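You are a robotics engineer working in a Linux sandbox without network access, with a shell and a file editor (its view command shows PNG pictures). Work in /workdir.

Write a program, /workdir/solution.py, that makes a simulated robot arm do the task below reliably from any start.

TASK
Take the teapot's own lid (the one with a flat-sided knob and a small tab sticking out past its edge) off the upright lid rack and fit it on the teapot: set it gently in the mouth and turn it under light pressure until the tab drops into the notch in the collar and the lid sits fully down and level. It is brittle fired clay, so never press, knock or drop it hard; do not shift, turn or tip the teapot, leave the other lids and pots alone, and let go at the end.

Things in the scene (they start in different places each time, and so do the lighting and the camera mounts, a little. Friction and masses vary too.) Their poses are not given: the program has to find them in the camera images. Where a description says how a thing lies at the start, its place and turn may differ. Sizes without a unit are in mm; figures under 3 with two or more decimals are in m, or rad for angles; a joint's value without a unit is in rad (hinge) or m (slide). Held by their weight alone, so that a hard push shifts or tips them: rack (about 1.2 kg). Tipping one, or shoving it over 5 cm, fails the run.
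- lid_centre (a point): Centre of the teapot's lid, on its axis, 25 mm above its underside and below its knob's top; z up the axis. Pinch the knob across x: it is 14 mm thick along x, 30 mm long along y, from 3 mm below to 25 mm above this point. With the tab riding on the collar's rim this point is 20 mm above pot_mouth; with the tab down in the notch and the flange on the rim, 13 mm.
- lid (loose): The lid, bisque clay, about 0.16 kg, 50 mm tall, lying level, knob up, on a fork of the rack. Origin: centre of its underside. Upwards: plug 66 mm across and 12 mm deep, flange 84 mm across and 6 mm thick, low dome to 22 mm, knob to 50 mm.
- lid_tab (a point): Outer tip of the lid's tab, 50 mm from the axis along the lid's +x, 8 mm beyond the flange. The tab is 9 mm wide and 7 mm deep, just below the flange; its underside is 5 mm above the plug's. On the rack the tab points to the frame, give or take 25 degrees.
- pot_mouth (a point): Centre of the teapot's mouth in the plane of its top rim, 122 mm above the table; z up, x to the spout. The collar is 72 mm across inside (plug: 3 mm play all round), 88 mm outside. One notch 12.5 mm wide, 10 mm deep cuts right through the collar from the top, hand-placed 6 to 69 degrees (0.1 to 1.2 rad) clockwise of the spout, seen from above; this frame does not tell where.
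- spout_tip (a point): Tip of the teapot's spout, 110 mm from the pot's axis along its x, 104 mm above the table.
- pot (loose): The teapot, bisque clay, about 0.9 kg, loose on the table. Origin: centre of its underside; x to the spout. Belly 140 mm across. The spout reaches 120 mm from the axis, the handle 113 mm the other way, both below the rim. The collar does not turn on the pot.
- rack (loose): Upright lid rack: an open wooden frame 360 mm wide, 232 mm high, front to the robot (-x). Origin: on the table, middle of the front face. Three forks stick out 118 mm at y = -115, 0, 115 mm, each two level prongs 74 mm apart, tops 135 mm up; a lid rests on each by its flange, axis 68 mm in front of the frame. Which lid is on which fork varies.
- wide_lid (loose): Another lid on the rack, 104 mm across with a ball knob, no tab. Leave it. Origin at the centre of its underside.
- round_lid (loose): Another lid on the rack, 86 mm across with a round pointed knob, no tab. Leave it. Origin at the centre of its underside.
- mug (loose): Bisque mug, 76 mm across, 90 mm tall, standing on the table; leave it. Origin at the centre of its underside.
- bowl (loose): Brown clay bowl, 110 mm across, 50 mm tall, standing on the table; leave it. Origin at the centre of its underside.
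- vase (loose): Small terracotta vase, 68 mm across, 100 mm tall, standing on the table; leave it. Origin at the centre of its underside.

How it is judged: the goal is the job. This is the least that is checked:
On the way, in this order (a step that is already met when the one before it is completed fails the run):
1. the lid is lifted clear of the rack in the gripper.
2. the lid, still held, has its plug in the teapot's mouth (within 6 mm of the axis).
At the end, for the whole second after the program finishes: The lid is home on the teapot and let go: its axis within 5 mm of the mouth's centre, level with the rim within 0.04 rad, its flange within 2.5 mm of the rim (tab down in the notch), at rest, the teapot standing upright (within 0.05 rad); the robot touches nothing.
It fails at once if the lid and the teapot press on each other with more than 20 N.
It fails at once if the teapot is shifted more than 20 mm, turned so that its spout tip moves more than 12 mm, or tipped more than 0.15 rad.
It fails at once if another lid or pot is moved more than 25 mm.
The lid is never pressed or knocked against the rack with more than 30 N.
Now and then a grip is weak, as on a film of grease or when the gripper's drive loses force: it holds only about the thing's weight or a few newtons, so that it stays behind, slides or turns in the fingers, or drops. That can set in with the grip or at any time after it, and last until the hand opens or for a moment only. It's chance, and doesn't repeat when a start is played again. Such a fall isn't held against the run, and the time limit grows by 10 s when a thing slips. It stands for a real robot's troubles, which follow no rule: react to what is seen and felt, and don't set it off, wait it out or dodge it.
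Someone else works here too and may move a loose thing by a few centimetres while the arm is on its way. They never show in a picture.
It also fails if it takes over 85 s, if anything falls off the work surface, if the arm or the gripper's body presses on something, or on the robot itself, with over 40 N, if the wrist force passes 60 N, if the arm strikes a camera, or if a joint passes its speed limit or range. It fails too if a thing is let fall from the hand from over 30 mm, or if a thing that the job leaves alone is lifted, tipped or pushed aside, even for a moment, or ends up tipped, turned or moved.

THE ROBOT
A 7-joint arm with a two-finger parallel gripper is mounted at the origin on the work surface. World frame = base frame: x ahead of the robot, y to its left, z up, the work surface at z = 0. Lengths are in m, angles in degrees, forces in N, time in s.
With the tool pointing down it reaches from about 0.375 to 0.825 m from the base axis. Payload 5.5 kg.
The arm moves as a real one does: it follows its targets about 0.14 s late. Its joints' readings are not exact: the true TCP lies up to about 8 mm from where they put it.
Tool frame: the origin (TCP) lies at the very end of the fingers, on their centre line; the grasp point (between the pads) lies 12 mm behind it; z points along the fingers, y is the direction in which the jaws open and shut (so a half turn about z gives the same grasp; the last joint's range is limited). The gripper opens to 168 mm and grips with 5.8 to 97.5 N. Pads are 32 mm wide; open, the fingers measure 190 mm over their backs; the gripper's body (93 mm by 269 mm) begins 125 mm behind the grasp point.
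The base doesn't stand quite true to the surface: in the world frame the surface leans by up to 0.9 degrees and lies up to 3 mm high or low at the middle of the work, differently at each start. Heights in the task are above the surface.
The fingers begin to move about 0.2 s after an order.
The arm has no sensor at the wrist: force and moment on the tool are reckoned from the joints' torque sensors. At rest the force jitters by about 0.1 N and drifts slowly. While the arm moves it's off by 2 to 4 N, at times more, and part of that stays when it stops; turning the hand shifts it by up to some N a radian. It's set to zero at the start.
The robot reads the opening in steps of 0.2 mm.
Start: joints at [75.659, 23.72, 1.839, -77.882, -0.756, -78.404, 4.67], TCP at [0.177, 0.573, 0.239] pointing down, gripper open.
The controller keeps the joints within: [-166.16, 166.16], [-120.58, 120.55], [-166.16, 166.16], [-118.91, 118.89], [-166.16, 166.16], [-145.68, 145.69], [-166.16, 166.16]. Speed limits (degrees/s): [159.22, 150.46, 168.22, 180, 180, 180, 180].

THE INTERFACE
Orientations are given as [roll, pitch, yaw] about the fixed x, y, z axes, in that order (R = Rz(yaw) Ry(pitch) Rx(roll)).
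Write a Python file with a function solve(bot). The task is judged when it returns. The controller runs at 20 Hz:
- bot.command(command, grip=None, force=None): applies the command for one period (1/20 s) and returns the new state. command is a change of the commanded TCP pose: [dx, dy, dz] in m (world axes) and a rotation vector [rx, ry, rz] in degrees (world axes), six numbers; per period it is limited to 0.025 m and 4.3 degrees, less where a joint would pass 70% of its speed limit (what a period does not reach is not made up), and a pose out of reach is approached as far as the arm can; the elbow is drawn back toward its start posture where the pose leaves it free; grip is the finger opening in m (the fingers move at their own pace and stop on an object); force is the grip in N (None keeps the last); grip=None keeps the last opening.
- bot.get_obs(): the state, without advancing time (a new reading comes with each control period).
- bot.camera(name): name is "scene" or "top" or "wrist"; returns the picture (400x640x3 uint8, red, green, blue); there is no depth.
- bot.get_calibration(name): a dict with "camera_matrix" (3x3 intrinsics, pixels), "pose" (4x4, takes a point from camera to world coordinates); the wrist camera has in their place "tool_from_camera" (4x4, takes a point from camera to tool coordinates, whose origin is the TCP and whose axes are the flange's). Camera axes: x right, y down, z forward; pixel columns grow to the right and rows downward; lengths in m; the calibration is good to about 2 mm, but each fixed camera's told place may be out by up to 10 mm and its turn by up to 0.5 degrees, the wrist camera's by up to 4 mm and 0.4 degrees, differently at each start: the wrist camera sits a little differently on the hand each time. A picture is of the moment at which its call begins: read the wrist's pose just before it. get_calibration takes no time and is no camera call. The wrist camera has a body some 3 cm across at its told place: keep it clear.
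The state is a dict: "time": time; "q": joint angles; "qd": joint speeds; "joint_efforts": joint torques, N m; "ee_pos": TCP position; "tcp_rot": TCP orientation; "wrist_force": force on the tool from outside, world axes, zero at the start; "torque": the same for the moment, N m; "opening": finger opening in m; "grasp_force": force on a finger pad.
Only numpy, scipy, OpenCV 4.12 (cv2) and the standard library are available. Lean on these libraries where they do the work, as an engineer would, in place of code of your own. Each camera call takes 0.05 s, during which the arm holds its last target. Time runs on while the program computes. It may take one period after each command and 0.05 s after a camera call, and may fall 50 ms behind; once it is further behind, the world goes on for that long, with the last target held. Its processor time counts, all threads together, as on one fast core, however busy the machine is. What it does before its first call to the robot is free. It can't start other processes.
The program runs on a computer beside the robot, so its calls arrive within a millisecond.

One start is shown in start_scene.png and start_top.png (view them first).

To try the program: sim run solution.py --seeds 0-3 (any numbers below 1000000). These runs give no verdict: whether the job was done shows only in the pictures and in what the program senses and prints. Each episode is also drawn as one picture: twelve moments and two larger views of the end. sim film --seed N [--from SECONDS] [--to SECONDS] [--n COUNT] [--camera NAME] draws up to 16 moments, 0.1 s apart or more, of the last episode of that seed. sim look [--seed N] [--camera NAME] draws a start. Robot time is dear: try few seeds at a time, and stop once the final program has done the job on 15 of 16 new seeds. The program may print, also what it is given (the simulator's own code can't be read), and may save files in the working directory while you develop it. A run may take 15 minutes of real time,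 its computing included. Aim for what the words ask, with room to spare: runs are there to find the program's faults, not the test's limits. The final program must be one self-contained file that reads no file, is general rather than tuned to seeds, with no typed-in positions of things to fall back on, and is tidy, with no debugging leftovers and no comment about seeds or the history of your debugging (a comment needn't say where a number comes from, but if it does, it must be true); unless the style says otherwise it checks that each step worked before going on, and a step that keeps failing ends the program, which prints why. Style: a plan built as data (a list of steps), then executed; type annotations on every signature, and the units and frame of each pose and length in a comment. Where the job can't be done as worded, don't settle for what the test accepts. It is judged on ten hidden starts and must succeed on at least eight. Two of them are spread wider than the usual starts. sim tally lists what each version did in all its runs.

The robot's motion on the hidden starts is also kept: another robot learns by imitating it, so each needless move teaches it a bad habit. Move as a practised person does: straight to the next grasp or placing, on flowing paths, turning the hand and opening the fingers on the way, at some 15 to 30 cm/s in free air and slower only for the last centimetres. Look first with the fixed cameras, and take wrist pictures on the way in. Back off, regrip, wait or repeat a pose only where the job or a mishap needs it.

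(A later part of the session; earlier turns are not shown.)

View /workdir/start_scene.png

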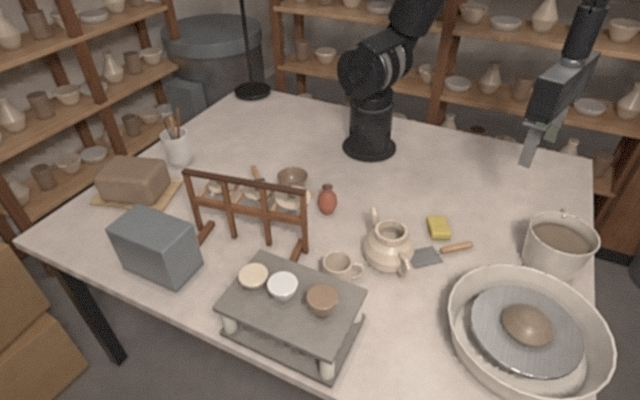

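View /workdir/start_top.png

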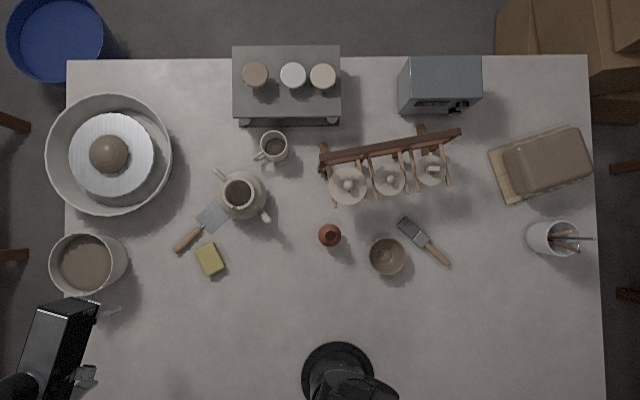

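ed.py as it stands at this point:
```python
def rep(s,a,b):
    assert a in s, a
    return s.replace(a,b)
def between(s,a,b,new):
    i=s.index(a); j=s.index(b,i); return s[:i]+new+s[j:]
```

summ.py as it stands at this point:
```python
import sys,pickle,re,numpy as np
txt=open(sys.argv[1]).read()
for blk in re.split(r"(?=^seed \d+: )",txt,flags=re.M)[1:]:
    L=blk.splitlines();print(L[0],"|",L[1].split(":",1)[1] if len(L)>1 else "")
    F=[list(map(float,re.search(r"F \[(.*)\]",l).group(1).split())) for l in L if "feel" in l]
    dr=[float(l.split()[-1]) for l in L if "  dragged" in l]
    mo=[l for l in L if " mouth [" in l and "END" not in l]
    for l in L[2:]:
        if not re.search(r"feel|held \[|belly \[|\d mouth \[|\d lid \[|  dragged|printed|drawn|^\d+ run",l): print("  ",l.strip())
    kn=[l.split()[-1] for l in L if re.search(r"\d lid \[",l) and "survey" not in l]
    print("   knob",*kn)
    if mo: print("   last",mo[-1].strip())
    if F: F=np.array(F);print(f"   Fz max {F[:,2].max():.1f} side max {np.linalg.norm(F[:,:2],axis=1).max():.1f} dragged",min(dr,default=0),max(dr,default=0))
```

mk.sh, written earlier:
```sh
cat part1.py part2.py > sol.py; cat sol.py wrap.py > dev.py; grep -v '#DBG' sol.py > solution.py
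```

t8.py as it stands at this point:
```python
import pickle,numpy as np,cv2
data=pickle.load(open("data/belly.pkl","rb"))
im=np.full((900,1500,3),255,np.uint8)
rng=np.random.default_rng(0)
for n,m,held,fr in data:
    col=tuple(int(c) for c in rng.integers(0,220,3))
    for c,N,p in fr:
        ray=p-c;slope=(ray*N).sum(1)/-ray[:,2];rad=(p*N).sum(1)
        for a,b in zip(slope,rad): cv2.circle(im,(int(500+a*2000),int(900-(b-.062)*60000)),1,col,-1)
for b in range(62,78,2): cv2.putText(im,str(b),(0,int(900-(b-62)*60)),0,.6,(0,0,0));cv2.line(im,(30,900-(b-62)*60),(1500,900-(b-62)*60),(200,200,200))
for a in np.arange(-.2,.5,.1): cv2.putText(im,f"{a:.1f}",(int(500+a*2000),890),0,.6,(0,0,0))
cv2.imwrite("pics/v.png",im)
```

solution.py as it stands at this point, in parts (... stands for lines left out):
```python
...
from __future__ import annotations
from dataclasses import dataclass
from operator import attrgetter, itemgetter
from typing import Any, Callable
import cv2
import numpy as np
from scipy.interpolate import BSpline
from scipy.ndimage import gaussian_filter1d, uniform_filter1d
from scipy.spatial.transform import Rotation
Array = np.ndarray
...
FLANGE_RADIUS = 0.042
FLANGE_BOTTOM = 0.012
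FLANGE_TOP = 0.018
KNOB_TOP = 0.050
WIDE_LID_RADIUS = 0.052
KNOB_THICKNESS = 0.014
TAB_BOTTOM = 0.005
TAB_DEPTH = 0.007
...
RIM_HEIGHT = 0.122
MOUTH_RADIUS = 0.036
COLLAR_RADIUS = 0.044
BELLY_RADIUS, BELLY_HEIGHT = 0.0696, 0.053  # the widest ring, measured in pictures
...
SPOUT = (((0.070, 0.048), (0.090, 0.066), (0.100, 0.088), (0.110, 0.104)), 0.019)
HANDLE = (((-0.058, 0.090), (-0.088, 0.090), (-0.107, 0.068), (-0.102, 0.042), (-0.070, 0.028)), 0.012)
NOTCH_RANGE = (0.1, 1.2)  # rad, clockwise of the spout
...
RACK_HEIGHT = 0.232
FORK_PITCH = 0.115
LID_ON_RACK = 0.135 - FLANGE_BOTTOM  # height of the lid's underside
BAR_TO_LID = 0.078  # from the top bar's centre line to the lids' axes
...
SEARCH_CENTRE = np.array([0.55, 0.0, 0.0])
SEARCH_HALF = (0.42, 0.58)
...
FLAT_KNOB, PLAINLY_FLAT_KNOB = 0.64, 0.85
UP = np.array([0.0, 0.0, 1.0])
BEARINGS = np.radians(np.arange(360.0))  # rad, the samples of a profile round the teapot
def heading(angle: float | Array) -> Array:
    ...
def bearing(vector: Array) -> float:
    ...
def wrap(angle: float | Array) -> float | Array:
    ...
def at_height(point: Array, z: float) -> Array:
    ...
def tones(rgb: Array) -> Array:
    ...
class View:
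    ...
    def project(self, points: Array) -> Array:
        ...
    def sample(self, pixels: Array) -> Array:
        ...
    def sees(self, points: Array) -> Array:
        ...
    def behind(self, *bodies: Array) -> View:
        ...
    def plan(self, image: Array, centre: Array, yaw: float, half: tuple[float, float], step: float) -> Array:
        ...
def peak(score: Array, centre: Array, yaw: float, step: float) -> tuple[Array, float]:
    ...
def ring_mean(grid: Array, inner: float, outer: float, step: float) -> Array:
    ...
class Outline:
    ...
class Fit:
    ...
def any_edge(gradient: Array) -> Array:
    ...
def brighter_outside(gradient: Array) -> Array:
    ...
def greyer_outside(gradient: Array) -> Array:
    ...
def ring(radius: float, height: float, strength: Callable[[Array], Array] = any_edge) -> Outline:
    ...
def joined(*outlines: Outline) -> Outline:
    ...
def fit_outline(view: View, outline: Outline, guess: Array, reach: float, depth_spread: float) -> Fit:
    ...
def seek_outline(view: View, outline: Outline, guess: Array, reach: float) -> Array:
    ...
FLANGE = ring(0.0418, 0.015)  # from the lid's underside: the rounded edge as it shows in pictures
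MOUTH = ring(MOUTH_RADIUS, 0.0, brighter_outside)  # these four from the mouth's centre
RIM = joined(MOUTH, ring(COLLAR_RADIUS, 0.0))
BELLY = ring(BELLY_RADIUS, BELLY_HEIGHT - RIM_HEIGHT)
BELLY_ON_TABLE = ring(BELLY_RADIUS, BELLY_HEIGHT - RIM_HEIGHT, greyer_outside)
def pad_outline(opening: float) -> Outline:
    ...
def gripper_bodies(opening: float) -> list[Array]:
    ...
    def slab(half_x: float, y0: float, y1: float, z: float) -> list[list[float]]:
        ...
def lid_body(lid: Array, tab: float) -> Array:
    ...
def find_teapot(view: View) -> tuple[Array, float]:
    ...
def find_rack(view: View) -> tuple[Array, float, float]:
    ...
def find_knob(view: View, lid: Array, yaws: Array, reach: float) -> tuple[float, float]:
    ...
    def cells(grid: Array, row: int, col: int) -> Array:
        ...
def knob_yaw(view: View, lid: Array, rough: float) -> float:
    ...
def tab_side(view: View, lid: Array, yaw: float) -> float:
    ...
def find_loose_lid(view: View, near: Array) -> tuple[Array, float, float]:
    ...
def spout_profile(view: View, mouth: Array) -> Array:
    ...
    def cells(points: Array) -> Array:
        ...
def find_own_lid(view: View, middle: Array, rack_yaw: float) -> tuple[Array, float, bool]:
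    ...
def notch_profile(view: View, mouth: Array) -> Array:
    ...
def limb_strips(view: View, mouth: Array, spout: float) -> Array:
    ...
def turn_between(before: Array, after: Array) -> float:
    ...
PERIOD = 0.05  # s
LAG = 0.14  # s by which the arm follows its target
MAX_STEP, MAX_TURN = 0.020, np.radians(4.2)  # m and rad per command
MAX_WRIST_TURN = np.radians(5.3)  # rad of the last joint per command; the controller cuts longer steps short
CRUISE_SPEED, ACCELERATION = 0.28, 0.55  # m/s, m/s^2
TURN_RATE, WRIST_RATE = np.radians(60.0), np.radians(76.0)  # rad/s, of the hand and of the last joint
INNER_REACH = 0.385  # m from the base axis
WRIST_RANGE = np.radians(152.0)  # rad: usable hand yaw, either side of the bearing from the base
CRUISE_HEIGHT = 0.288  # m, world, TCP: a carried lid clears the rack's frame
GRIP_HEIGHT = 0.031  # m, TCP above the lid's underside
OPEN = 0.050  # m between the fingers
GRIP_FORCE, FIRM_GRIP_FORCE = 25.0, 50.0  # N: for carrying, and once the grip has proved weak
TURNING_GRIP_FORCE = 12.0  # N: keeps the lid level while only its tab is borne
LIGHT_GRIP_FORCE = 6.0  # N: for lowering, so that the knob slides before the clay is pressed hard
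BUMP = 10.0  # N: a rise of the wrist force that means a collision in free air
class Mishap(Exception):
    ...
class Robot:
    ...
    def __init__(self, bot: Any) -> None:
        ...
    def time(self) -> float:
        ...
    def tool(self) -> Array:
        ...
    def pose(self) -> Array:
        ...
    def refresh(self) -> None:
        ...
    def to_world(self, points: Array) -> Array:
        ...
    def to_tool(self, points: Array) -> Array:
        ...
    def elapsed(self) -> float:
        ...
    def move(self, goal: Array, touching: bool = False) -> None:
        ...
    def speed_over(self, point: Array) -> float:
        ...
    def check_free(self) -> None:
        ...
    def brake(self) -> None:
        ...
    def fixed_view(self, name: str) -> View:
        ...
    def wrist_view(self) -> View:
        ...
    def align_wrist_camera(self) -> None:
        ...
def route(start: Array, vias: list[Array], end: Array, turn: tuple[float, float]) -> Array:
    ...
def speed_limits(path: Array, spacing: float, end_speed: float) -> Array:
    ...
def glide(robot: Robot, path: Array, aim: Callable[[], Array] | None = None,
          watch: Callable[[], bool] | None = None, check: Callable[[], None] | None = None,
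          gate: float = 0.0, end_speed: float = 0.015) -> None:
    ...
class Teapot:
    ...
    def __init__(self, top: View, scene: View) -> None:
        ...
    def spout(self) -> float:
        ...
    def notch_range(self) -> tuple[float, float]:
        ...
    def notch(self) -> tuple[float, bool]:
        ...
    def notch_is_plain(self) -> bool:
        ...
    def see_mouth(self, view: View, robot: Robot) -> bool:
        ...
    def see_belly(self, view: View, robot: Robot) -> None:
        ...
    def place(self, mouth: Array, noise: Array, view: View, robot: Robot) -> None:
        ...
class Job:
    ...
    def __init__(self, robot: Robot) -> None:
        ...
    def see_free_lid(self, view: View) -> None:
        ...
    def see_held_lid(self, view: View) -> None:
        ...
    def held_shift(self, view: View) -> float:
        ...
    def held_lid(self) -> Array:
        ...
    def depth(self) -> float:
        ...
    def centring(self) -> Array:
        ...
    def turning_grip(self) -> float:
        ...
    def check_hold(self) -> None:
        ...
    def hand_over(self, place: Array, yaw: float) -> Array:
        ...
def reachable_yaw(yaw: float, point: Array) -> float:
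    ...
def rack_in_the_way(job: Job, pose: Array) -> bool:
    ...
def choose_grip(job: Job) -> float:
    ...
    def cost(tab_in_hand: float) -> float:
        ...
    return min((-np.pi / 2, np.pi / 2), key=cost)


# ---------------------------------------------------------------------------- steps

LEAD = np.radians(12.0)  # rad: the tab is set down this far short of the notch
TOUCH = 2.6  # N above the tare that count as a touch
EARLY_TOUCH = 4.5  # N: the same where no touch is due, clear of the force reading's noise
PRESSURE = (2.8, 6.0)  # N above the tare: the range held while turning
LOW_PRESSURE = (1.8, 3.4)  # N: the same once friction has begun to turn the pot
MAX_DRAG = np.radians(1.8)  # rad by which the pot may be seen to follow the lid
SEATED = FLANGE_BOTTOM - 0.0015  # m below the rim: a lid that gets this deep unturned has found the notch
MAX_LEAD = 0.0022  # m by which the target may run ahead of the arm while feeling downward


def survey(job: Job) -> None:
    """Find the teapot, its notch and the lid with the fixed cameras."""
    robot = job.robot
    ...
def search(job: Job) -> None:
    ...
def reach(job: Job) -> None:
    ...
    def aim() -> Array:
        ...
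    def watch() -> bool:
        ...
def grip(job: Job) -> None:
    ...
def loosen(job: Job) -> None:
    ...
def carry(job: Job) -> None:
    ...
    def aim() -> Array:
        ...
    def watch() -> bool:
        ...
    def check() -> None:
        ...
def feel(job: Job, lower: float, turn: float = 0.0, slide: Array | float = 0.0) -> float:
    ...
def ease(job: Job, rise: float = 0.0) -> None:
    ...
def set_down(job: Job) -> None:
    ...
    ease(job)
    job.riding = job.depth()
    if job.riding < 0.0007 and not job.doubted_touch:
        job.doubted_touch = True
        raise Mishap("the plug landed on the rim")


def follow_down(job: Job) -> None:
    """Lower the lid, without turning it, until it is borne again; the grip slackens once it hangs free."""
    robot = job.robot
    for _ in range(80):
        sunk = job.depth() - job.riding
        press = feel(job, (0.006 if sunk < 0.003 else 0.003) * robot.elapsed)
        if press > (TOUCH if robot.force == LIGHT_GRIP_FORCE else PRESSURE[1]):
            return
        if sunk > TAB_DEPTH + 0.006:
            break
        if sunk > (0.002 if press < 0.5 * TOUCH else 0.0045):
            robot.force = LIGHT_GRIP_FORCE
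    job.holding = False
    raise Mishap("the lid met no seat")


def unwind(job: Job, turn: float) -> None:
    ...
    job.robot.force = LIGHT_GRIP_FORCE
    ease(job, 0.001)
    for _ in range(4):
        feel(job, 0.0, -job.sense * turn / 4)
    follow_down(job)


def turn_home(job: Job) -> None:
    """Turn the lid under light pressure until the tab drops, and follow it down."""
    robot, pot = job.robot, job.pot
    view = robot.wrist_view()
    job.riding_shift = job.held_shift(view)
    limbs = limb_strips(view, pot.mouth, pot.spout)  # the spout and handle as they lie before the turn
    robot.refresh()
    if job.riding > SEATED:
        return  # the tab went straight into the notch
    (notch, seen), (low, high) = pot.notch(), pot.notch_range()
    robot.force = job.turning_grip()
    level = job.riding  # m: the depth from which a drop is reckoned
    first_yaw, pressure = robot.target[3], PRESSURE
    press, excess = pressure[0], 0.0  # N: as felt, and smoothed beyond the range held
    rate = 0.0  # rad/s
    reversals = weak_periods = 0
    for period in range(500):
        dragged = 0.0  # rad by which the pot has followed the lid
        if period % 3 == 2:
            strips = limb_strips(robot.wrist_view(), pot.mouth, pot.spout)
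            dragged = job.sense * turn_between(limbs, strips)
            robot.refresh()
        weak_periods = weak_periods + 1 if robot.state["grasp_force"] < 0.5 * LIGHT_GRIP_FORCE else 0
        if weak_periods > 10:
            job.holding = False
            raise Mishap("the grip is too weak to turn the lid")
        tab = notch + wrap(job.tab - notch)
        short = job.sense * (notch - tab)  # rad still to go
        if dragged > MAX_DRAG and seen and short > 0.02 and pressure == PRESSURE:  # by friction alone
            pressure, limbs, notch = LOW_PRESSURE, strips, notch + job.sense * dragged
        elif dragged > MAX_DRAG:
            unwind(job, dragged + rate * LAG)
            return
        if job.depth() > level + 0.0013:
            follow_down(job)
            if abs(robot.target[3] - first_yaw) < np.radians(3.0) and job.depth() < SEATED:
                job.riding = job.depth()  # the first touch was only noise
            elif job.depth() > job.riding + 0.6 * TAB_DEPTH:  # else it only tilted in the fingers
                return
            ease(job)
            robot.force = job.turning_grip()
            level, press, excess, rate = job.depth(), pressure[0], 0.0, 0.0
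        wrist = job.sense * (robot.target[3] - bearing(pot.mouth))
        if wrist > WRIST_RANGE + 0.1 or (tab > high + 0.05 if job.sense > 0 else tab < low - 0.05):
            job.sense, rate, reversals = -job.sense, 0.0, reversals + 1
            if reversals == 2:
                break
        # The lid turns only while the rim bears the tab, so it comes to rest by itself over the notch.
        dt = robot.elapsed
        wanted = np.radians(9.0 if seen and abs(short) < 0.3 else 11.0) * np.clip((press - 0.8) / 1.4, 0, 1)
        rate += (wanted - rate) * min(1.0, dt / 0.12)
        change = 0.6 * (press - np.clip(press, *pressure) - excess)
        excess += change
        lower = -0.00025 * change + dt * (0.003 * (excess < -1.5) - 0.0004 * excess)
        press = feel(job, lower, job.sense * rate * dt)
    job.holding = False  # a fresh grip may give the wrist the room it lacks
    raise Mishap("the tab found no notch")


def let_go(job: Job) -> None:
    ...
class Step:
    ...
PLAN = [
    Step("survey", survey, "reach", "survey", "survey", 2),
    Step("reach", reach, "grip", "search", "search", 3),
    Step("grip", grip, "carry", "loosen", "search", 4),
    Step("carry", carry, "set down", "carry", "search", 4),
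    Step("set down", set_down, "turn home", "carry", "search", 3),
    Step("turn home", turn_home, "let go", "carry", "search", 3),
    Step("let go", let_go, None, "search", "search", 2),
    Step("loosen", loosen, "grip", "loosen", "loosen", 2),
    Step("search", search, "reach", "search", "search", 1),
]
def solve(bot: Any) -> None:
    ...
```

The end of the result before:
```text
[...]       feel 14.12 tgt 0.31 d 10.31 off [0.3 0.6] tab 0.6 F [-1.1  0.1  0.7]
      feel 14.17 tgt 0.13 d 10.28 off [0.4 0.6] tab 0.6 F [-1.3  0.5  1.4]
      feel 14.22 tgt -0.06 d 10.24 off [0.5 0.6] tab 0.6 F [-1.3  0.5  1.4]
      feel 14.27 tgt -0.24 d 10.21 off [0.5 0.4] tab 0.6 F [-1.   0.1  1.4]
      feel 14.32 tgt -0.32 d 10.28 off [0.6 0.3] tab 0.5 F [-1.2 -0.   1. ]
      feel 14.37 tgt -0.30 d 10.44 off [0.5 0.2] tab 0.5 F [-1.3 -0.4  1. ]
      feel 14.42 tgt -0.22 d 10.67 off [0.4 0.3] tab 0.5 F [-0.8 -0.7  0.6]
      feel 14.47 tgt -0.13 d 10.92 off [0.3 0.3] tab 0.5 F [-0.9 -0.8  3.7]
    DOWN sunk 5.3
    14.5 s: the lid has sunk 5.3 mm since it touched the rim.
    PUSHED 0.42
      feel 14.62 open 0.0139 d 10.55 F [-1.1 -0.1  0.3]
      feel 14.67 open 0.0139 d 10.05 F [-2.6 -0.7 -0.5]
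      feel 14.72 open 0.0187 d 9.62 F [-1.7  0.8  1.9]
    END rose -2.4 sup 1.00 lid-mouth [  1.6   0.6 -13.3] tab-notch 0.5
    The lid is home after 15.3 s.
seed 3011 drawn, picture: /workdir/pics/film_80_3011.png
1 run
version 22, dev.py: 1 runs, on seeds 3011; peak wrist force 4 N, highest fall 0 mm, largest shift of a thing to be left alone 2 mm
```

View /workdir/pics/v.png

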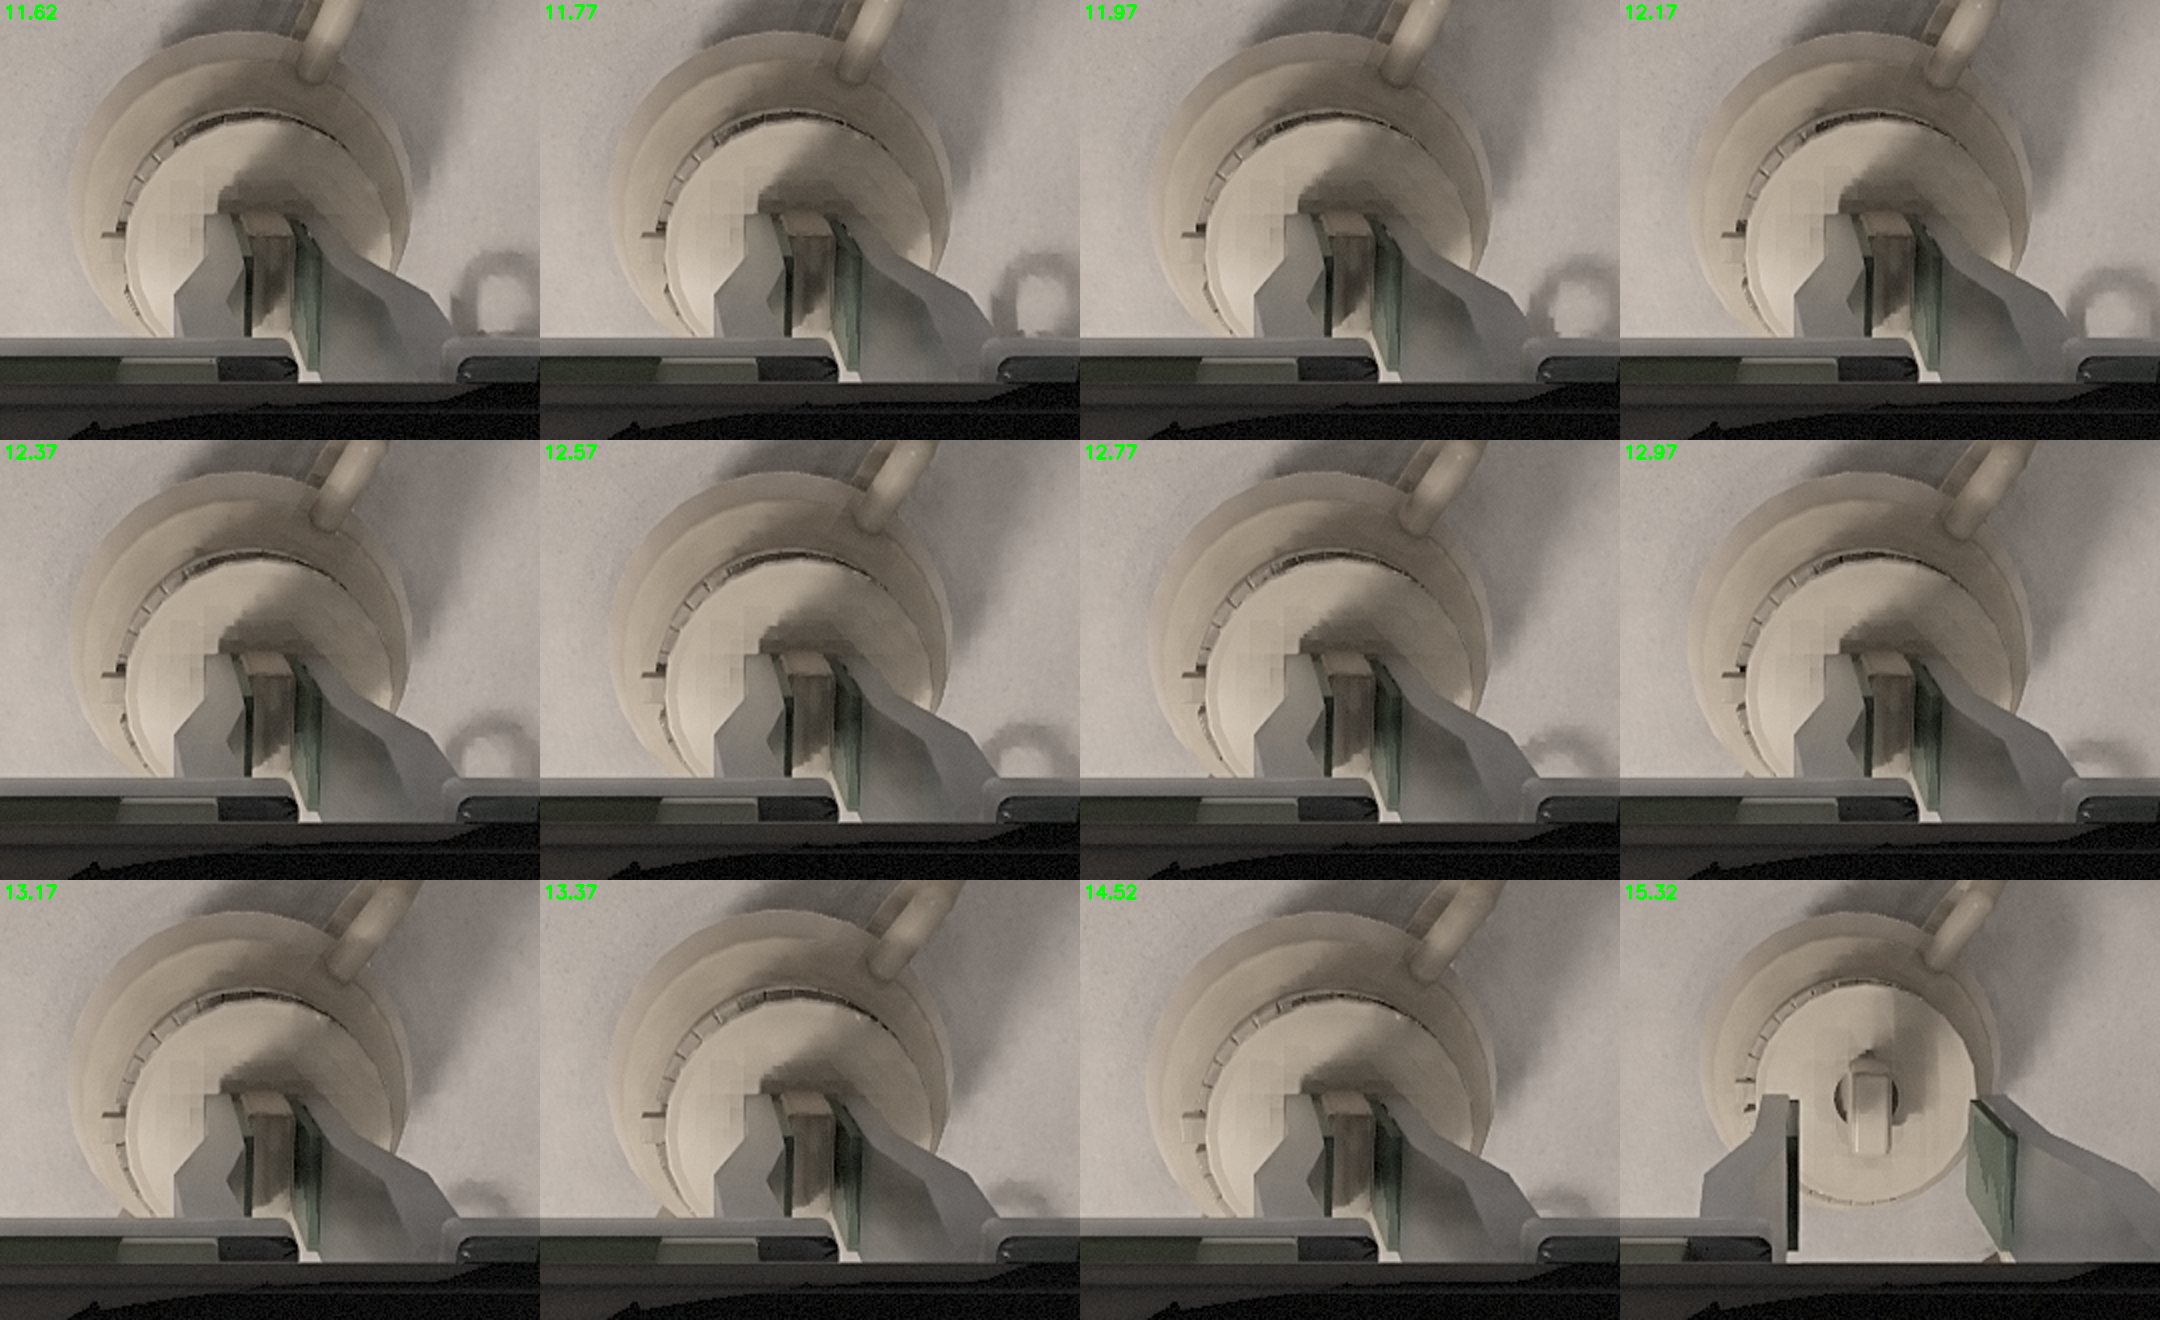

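```bash
cd /workdir && cp part2.py part2_v21.py && cat > e15.py <<'E'
from ed import *
s=open("part2.py").read()
s=rep(s,"PRESSURE = (2.8, 6.0)","PRESSURE = (3.3, 6.0)")
s=rep(s,"LOW_PRESSURE = (1.8, 3.4)","LOW_PRESSURE = (2.6, 3.8)")
s=rep(s,"MAX_DRAG = np.radians(1.8)  # rad by which the pot may be seen to follow the lid\n","MAX_DRAG = np.radians(1.3)  # rad by which the pot may be seen to follow the lid\nNOTCH_PLAY = np.radians(2.4)  # rad that the tab can turn either way from the notch's middle\n")
s=between(s,"def follow_down(","def turn_home(",'''def follow_down(job: Job) -> bool:
    """Lower the lid, without turning it, until it is borne again; says whether the tab is down in the notch.

    The grip slackens once the lid hangs free. With its tab on the rim a lid sinks only a little,
    by tilting in the fingers.
    """
    robot = job.robot
    for _ in range(80):
        sunk, free = job.depth() - job.riding, robot.force == LIGHT_GRIP_FORCE
        press = feel(job, (0.006 if sunk < 0.003 else 0.003) * robot.elapsed)
        if press > (PRESSURE[1] if not free else TOUCH if sunk > 0.0045 else EARLY_TOUCH):
            return job.depth() - job.riding > (0.5 if free else 0.6) * TAB_DEPTH
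        if sunk > TAB_DEPTH + 0.006:
            break
        if sunk > (0.002 if press < BORNE else 0.0045):
            robot.force = LIGHT_GRIP_FORCE
    job.holding = False
    raise Mishap("the lid met no seat")


def unwind(job: Job, turn: float) -> None:
    """Take the pressure off the lid and turn it back by `turn` (rad)."""
    ease(job, 0.001)
    for _ in range(4):
        feel(job, 0.0, -job.sense * turn / 4)


''')
s=rep(s,"EARLY_TOUCH = 4.5","BORNE = 1.6  # N above the tare: with less than this the lid is taken to hang free\nEARLY_TOUCH = 4.5")
s=rep(s,"N: the same where no touch is due, clear of","N above the tare that count where no touch is due, clear of")
s=between(s,"        tab = notch + wrap(job.tab - notch)\n","        wrist = job.sense",'''        if dragged > MAX_DRAG:  # the tab has caught on the notch's far side, or friction is turning the pot
            unwind(job, NOTCH_PLAY + rate * LAG)
            print(f"DRAGGED {np.degrees(dragged):.1f}")  #DBG
        if dragged > MAX_DRAG or job.depth() > level + 0.0013:
            dropped = follow_down(job)
            print(f"DOWN sunk {(job.depth() - job.riding) * 1e3:.1f}")  #DBG
            if abs(robot.target[3] - first_yaw) < np.radians(3.0) and dragged <= MAX_DRAG and job.depth() < SEATED:
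                job.riding = job.depth()  # the first touch was only noise
            elif dropped:
                return
            ease(job)
            if dragged > MAX_DRAG:
                if pressure == LOW_PRESSURE:
                    raise Mishap("the pot turns with the lid")
                pressure, limbs = LOW_PRESSURE, strips
            robot.force = job.turning_grip()
            level, press, excess, rate = job.depth(), pressure[0], 0.0, 0.0
        tab = notch + wrap(job.tab - notch)
''')
s=rep(s,'''        wanted = np.radians(9.0 if seen and abs(short) < 0.3 else 11.0) * np.clip((press - 0.8) / 1.4, 0, 1)
''','''        wanted = np.radians(6.5 if seen and abs(tab - notch) < 0.09 else 9.5) * np.clip((press - BORNE) / 1.1, 0, 1)
''')
s=rep(s,"0.003 * (excess < -1.5)","0.003 * (excess < BORNE + 0.4 - pressure[0])")
open("part2.py","w").write(s)
E
python3 e15.py; sh mk.sh; awk 'length>120{print FNR": "length}' solution.py; sed -n '/^def turn_home/,/^def let_go/p' solution.py; cat > faults.txt <<'E'
import hashlib
_sd=set_down
def _set(job):
    _sd(job)
    n=hashlib.md5(np.array(job.robot.bot.get_calibration("top")["pose"]).tobytes()).hexdigest()[:6]
    if n=="fa4779": job.tare=job.tare-[0,0,3.0]; print("FAULT bias +3")
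PLAN=[Step(s.name,_set,s.then,s.if_held,s.if_not_held,s.tries) if s.name=="set down" else s for s in PLAN]
E
cat dev.py faults.txt > devf.py; sim run devf.py --seeds 3011,20,14 > out.txt; python3 summ.py out.txt; sim tally | tail -2
```

```text
def turn_home(job: Job) -> None:
    """Turn the lid under light pressure until the tab drops, and follow it down."""
    robot, pot = job.robot, job.pot
    view = robot.wrist_view()
    job.riding_shift = job.held_shift(view)
    limbs = limb_strips(view, pot.mouth, pot.spout)  # the spout and handle as they lie before the turn
    robot.refresh()
    if job.riding > SEATED:
        return  # the tab went straight into the notch
    (notch, seen), (low, high) = pot.notch(), pot.notch_range()
    robot.force = job.turning_grip()
    level = job.riding  # m: the depth from which a drop is reckoned
    first_yaw, pressure = robot.target[3], PRESSURE
    press, excess = pressure[0], 0.0  # N: as felt, and smoothed beyond the range held
    rate = 0.0  # rad/s
    reversals = weak_periods = 0
    for period in range(500):
        dragged = 0.0  # rad by which the pot has followed the lid
        if period % 3 == 2:
            strips = limb_strips(robot.wrist_view(), pot.mouth, pot.spout)
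            dragged = job.sense * turn_between(limbs, strips)
            robot.refresh()
        weak_periods = weak_periods + 1 if robot.state["grasp_force"] < 0.5 * LIGHT_GRIP_FORCE else 0
        if weak_periods > 10:
            job.holding = False
            raise Mishap("the grip is too weak to turn the lid")
        if dragged > MAX_DRAG:  # the tab has caught on the notch's far side, or friction is turning the pot
            unwind(job, NOTCH_PLAY + rate * LAG)
        if dragged > MAX_DRAG or job.depth() > level + 0.0013:
            dropped = follow_down(job)
            if abs(robot.target[3] - first_yaw) < np.radians(3.0) and dragged <= MAX_DRAG and job.depth() < SEATED:
                job.riding = job.depth()  # the first touch was only noise
            elif dropped:
                return
            ease(job)
            if dragged > MAX_DRAG:
                if pressure == LOW_PRESSURE:
                    raise Mishap("the pot turns with the lid")
                pressure, limbs = LOW_PRESSURE, strips
            robot.force = job.turning_grip()
            level, press, excess, rate = job.depth(), pressure[0], 0.0, 0.0
        tab = notch + wrap(job.tab - notch)
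        wrist = job.sense * (robot.target[3] - bearing(pot.mouth))
        if wrist > WRIST_RANGE + 0.1 or (tab > high + 0.05 if job.sense > 0 else tab < low - 0.05):
            job.sense, rate, reversals = -job.sense, 0.0, reversals + 1
            if reversals == 2:
                break
        # The lid turns only while the rim bears the tab, so it comes to rest by itself over the notch.
        dt = robot.elapsed
        wanted = np.radians(6.5 if seen and abs(tab - notch) < 0.09 else 9.5) * np.clip((press - BORNE) / 1.1, 0, 1)
        rate += (wanted - rate) * min(1.0, dt / 0.12)
        change = 0.6 * (press - np.clip(press, *pressure) - excess)
        excess += change
        lower = -0.00025 * change + dt * (0.003 * (excess < BORNE + 0.4 - pressure[0]) - 0.0004 * excess)
        press = feel(job, lower, job.sense * rate * dt)
    job.holding = False  # a fresh grip may give the wrist the room it lacks
    raise Mishap("the tab found no notch")


def let_go(job: Job) -> None:
seed 3011: ran (16.61 s, 0.11 s of it while the program computed) |  {'wrist_N': 4.09, 'joint_speed': 0.31}
   LOG 618fd4
   survey [0.5441 0.2197 0.1214] spout 244 notch 185.72466439086534 True lid [ 0.489  -0.2372  0.1227] 18.0 mount [ 0.0646 -0.0235 -0.2373]
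   TOUCH depth 5.7
   DOWN sunk 5.4
   14.4 s: the lid has sunk 5.4 mm since it touched the rim.
   PUSHED 0.56
   END rose -2.7 sup 0.98 lid-mouth [  1.9   0.5 -13.7] tab-notch -0.6
   The lid is home after 15.3 s.
   knob 1.00 0.96 0.97 0.77 0.70 0.71
   last 8.36 mouth [0.5528 0.2287 0.1253] sup 0.92 seen 0.81 notch 188 0.115 w 1.00 -> 187.9 True spout 244
   Fz max 6.7 side max 3.4 dragged 0.0 0.0
seed 20: ran (15.63 s, 0.08 s of it while the program computed) |  {'wrist_N': 5.87, 'joint_speed': 0.26}
   LOG fa4779
   survey [0.4453 0.2316 0.1204] spout 148 notch 120.24195345227774 True lid [ 0.4848 -0.1047  0.1222] -0.9999999999999998 mount [ 0.0688 -0.025  -0.2356]
   TOUCH depth 3.8
   FAULT bias +3
   DOWN sunk 6.1
   13.4 s: the lid has sunk 6.1 mm since it touched the rim.
   PUSHED 0.01
   END rose 3.0 sup 0.92 lid-mouth [-0.4  0.6 -6.9] tab-notch 1.8
   The lid is home after 14.3 s.
   knob 0.93 0.95 1.05 0.89 0.74 0.69 0.79
   last 7.33 mouth [0.4502 0.246  0.1221] sup 0.90 seen 0.77 notch 119 0.303 w 0.77 -> 119.6 True spout 148
   Fz max 10.5 side max 3.5 dragged -0.5 0.0
seed 14: ran (17.04 s, 0.09 s of it while the program computed) |  {'wrist_N': 7.56, 'joint_speed': 0.3}
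   LOG 2a1738
   survey [0.5966 0.1582 0.1208] spout 140 notch 105.74336443544986 True lid [ 0.5117 -0.2767  0.1226] 18.999999999999996 mount [ 0.0697 -0.0257 -0.2367]
   TOUCH depth 5.7
   DOWN sunk 1.3
   DOWN sunk 6.7
   14.8 s: the lid has sunk 6.7 mm since it touched the rim.
   PUSHED 0.09
   END rose -1.3 sup 0.98 lid-mouth [  0.4   0.6 -13.6] tab-notch 2.3
   The lid is home after 15.7 s.
   knob 1.09 1.02 1.15 1.03 0.87 0.99 1.10 1.11
   last 7.74 mouth [0.6035 0.1553 0.1243] sup 0.92 seen 0.68 notch 105 0.362 w 0.88 -> 105.3 True spout 140
   Fz max 9.0 side max 2.8 dragged 0.0 0.0
version 23, devf.py: 3 runs, on seeds 14,20,3011; peak wrist force 8 N, highest fall 0 mm, largest shift of a thing to be left alone 1 mm
The program as it stands hasn't run.
```

```bash
cd /workdir && md5sum solution.py; sim run solution.py --seeds 4000-4003 | tee g1.txt | grep -v "drawn\|printed"; sim tally | tail -1
```

```text
0078a80cfa6c1949921e8cfc7c37cec4  solution.py
seed 4000: ran (17.36 s, 0.11 s of it while the program computed)
  peaks (forces smoothed over 0.04 s; joint_speed as a share of its limit): {'wrist_N': 3.94, 'joint_speed': 0.29}
    15.2 s: the lid has sunk 6.0 mm since it touched the rim.
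    The lid is home after 16.0 s.
seed 4001: ran (16.05 s)
  peaks (forces smoothed over 0.04 s; joint_speed as a share of its limit): {'wrist_N': 11.27, 'joint_speed': 0.29}
    13.8 s: the lid has sunk 6.6 mm since it touched the rim.
    The lid is home after 14.7 s.
seed 4002: ran (15.98 s, 0.08 s of it while the program computed)
  peaks (forces smoothed over 0.04 s; joint_speed as a share of its limit): {'wrist_N': 4.34, 'joint_speed': 0.5}
    13.8 s: the lid has sunk 5.5 mm since it touched the rim.
    The lid is home after 14.6 s.
seed 4003: ran (15.6 s, 0.15 s of it while the program computed)
  peaks (forces smoothed over 0.04 s; joint_speed as a share of its limit): {'wrist_N': 5.99, 'joint_speed': 0.5}
    13.4 s: the lid has sunk 5.6 mm since it touched the rim.
    The lid is home after 14.2 s.
4 run
version 24, solution.py as it stands: 4 runs, on seeds 4000-4003; peak wrist force 11 N, highest fall 0 mm, largest shift of a thing to be left alone 1 mm
```

```bash
cd /workdir && sim run solution.py --seeds 4004-4007 | tee g2.txt | grep -v "drawn\|printed"; sim tally | tail -1
```

```text
seed 4004: ran (14.77 s, 0.07 s of it while the program computed)
  peaks (forces smoothed over 0.04 s; joint_speed as a share of its limit): {'wrist_N': 7.56, 'joint_speed': 0.49}
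    12.6 s: the lid has sunk 6.0 mm since it touched the rim.
    The lid is home after 13.4 s.
seed 4005: ran (17.87 s, 0.07 s of it while the program computed)
  peaks (forces smoothed over 0.04 s; joint_speed as a share of its limit): {'wrist_N': 7.48, 'joint_speed': 0.36}
    15.7 s: the lid has sunk 8.0 mm since it touched the rim.
    The lid is home after 16.5 s.
seed 4006: ran (16.74 s, 0.09 s of it while the program computed)
  peaks (forces smoothed over 0.04 s; joint_speed as a share of its limit): {'wrist_N': 6.56, 'joint_speed': 0.33}
    14.5 s: the lid has sunk 6.8 mm since it touched the rim.
    The lid is home after 15.4 s.
seed 4007: ran (14.37 s, 0.12 s of it while the program computed)
  peaks (forces smoothed over 0.04 s; joint_speed as a share of its limit): {'wrist_N': 5.32, 'joint_speed': 0.25}
    12.2 s: the lid has sunk 6.5 mm since it touched the rim.
    The lid is home after 13.0 s.
4 run
version 24, solution.py as it stands: 8 runs, on seeds 4000-4007; peak wrist force 11 N, highest fall 0 mm, largest shift of a thing to be left alone 2 mm
```

```bash
cd /workdir && sim run solution.py --seeds 4008-4011 | tee g3.txt | grep -v "drawn\|printed"; sim tally | tail -1
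```

```text
seed 4008: ran (15.92 s, 0.07 s of it while the program computed)
  peaks (forces smoothed over 0.04 s; joint_speed as a share of its limit): {'wrist_N': 6.05, 'joint_speed': 0.32}
    13.7 s: the lid has sunk 6.7 mm since it touched the rim.
    The lid is home after 14.6 s.
seed 4009: ran (14.55 s)
  peaks (forces smoothed over 0.04 s; joint_speed as a share of its limit): {'wrist_N': 7.43, 'joint_speed': 0.37}
    12.3 s: the lid has sunk 6.9 mm since it touched the rim.
    The lid is home after 13.2 s.
seed 4010: ran (16.58 s, 0.13 s of it while the program computed)
  peaks (forces smoothed over 0.04 s; joint_speed as a share of its limit): {'wrist_N': 4.43, 'joint_speed': 0.31}
    14.4 s: the lid has sunk 5.9 mm since it touched the rim.
    The lid is home after 15.2 s.
seed 4011: ran (14.0 s)
  peaks (forces smoothed over 0.04 s; joint_speed as a share of its limit): {'wrist_N': 6.37, 'joint_speed': 0.49}
    11.8 s: the lid has sunk 6.1 mm since it touched the rim.
    The lid is home after 12.7 s.
4 run
version 24, solution.py as it stands: 12 runs, on seeds 4000-4011; peak wrist force 11 N, highest fall 0 mm, largest shift of a thing to be left alone 5 mm
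```

```bash
cd /workdir && sim run solution.py --seeds 4012-4015 | tee g4.txt | grep -v "drawn\|printed"; sim tally | tail -1; python3 - <<'E'
import cv2,numpy as np,glob
R=[]
for s in range(4000,4016):
    f=cv2.resize(cv2.imread(glob.glob(f"pics/film_*_{s}.png")[0])[790:1000,200:440],None,fx=2,fy=2,interpolation=cv2.INTER_CUBIC)
    cv2.putText(f,str(s),(4,20),0,.7,(0,255,0),2);R.append(f)
cv2.imwrite("pics/v.png",np.vstack([np.hstack(R[i:i+4]) for i in range(0,16,4)]))
E
```

View /workdir/pics/v.png

```text
seed 4012: ran (16.51 s, 0.11 s of it while the program computed)
  peaks (forces smoothed over 0.04 s; joint_speed as a share of its limit): {'wrist_N': 6.25, 'joint_speed': 0.28}
    14.3 s: the lid has sunk 6.8 mm since it touched the rim.
    The lid is home after 15.2 s.
seed 4013: ran (16.87 s, 0.12 s of it while the program computed)
  peaks (forces smoothed over 0.04 s; joint_speed as a share of its limit): {'wrist_N': 7.86, 'joint_speed': 0.29}
    14.7 s: the lid has sunk 6.8 mm since it touched the rim.
    The lid is home after 15.5 s.
seed 4014: ran (16.87 s, 0.07 s of it while the program computed)
  peaks (forces smoothed over 0.04 s; joint_speed as a share of its limit): {'wrist_N': 6.34, 'joint_speed': 0.34}
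    14.7 s: the lid has sunk 6.6 mm since it touched the rim.
    The lid is home after 15.5 s.
seed 4015: ran (15.52 s, 0.07 s of it while the program computed)
  peaks (forces smoothed over 0.04 s; joint_speed as a share of its limit): {'wrist_N': 7.34, 'joint_speed': 0.27}
    13.3 s: the lid has sunk 6.7 mm since it touched the rim.
    The lid is home after 14.2 s.
4 run
version 24, solution.py as it stands: 16 runs, on seeds 4000-4015; peak wrist force 11 N, highest fall 0 mm, largest shift of a thing to be left alone 5 mm
```

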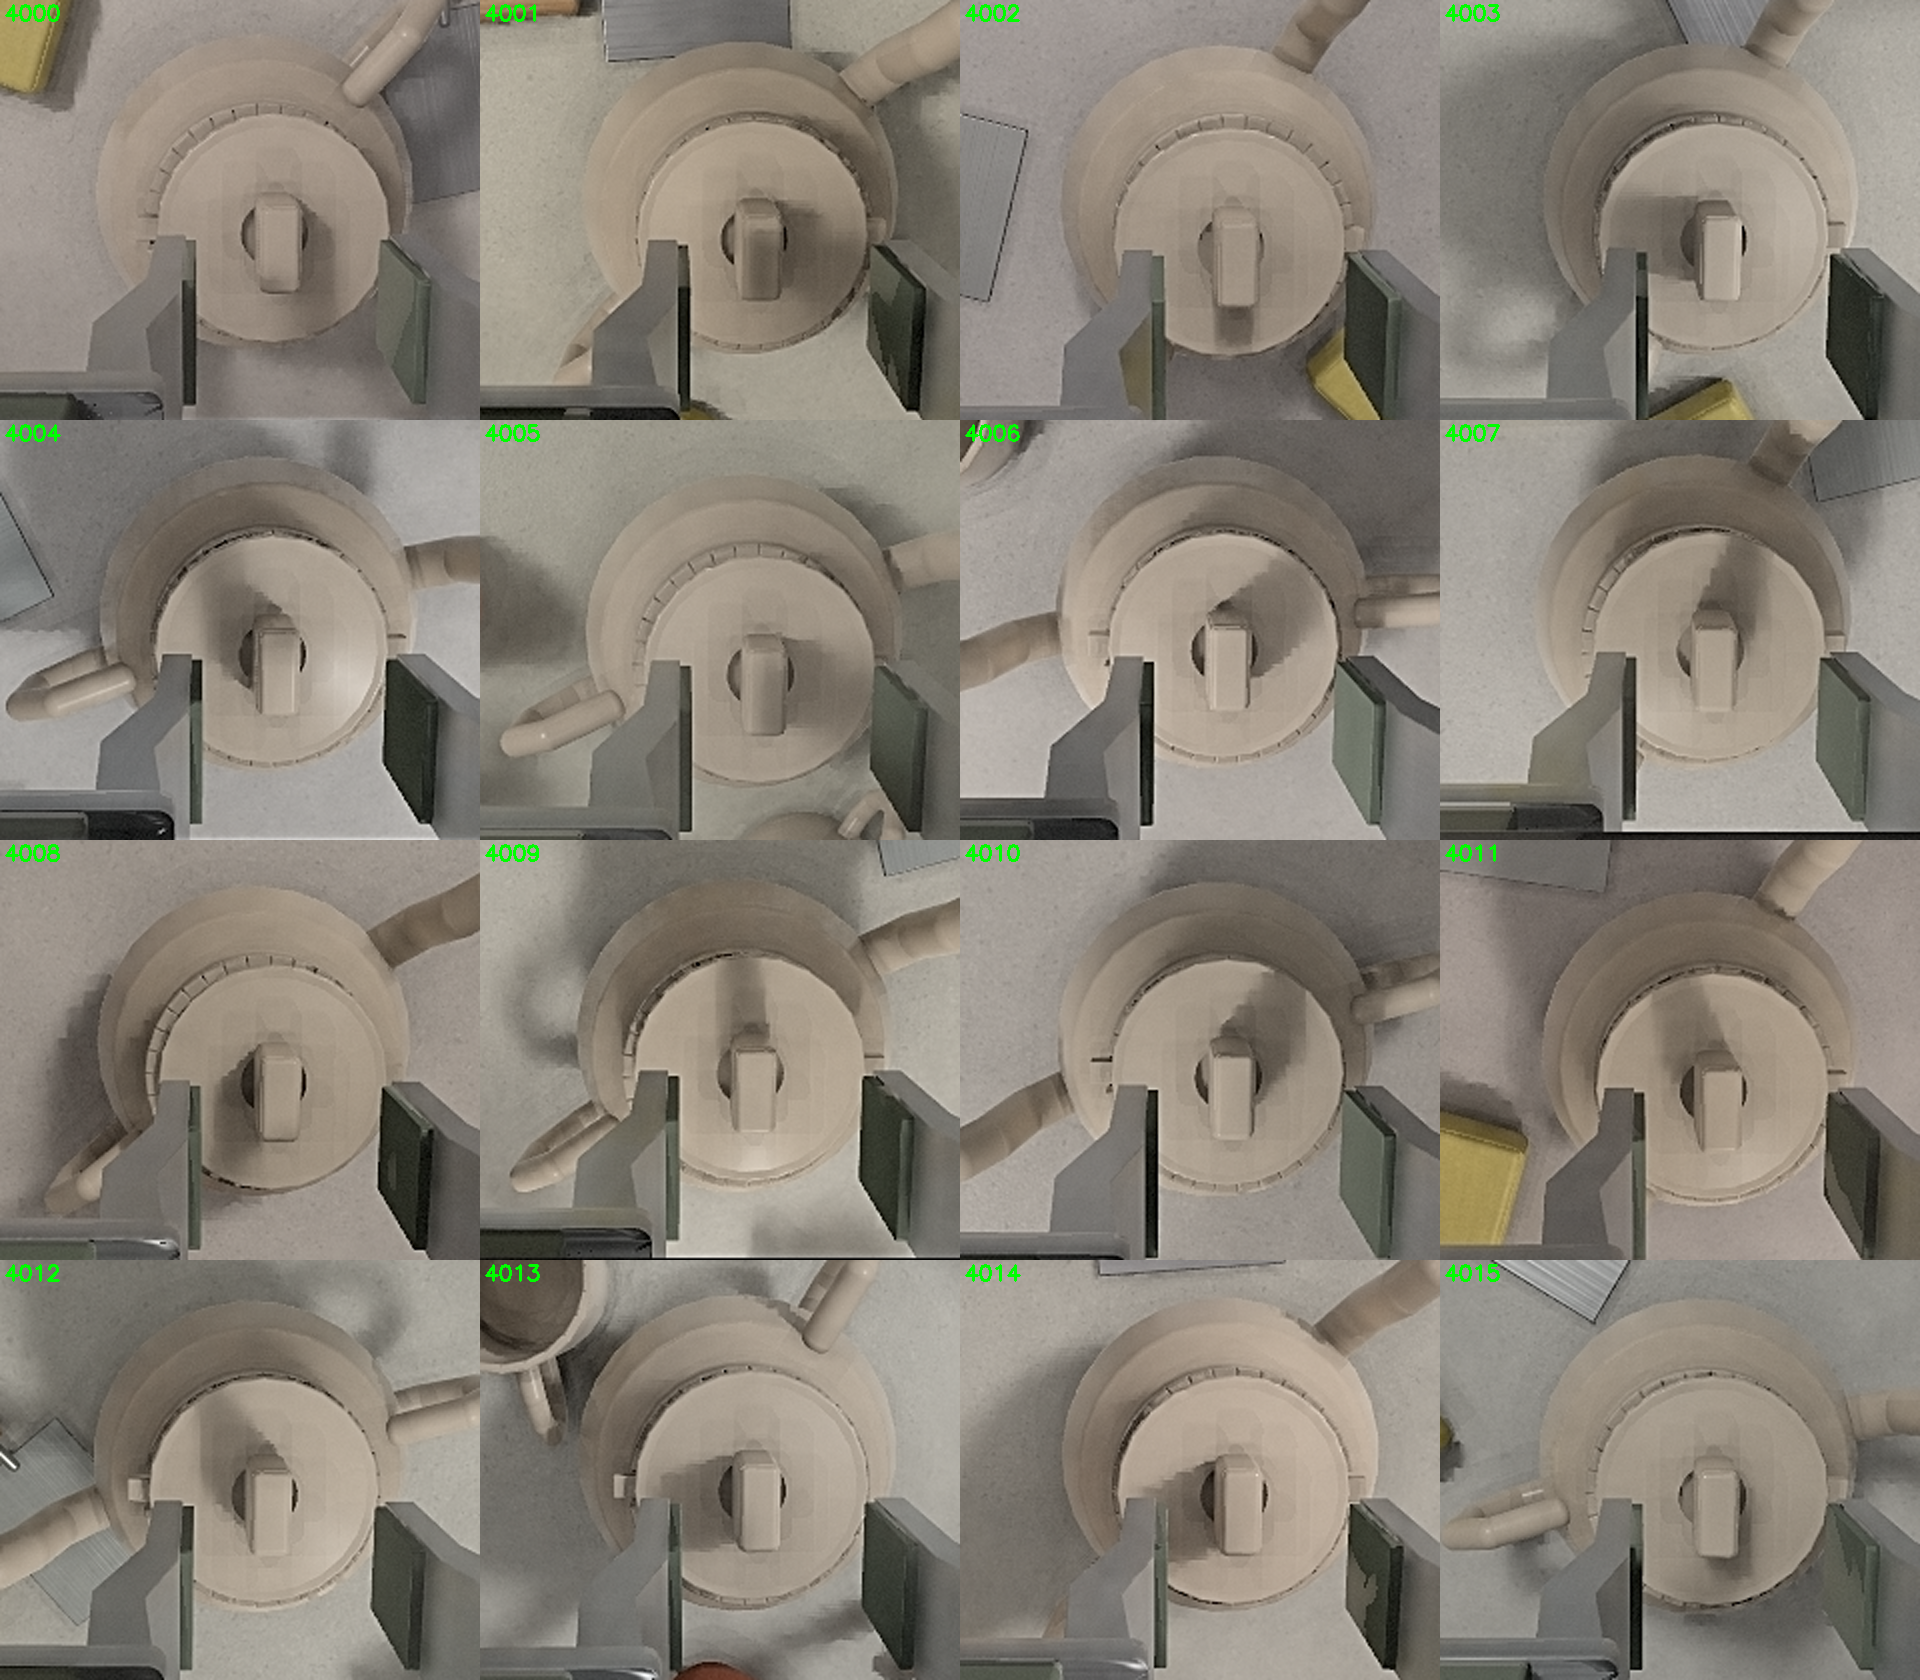

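```bash
cd /workdir && md5sum solution.py; grep -n "^import\|^from\|open(" solution.py; sim tally
```

```text
0078a80cfa6c1949921e8cfc7c37cec4  solution.py
8:from __future__ import annotations
10:from dataclasses import dataclass
11:from operator import attrgetter, itemgetter
12:from typing import Any, Callable
14:import cv2
15:import numpy as np
16:from scipy.interpolate import BSpline
17:from scipy.ndimage import gaussian_filter1d, uniform_filter1d
18:from scipy.spatial.transform import Rotation
versions 1-12: 43 runs
version 13, devf.py: 3 runs, on seeds 20-21,23; peak wrist force 10 N, highest fall 0 mm, largest shift of a thing to be left alone 5 mm
version 14, devf.py: 4 runs, on seeds 20-21,24-25; peak wrist force 7 N, highest fall 0 mm, largest shift of a thing to be left alone 4 mm
version 15, devf.py: 4 runs, on seeds 24-25,75-76; peak wrist force 8 N, highest fall 0 mm, largest shift of a thing to be left alone 2 mm
version 16, solution.py: 4 runs, on seeds 1000-1003; peak wrist force 8 N, highest fall 0 mm, largest shift of a thing to be left alone 6 mm
version 17, dev.py: 1 runs, on seeds 1001; peak wrist force 8 N, highest fall 0 mm, largest shift of a thing to be left alone 6 mm
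version 18, dev.py: 3 runs, on seeds 4,20,1001; peak wrist force 11 N, highest fall 0 mm, largest shift of a thing to be left alone 3 mm
version 19, solution.py: 4 runs, on seeds 2000-2003; peak wrist force 8 N, highest fall 0 mm, largest shift of a thing to be left alone 1 mm
version 20, dev.py: 1 runs, on seeds 2001; peak wrist force 8 N, highest fall 0 mm, largest shift of a thing to be left alone 4 mm
version 21, solution.py: 12 runs, on seeds 3000-3011; peak wrist force 8 N, highest fall 0 mm, largest shift of a thing to be left alone 9 mm
version 22, dev.py: 1 runs, on seeds 3011; peak wrist force 4 N, highest fall 0 mm, largest shift of a thing to be left alone 2 mm
version 23, devf.py: 3 runs, on seeds 14,20,3011; peak wrist force 8 N, highest fall 0 mm, largest shift of a thing to be left alone 1 mm
version 24, solution.py as it stands: 16 runs, on seeds 4000-4015; peak wrist force 11 N, highest fall 0 mm, largest shift of a thing to be left alone 5 mm
```

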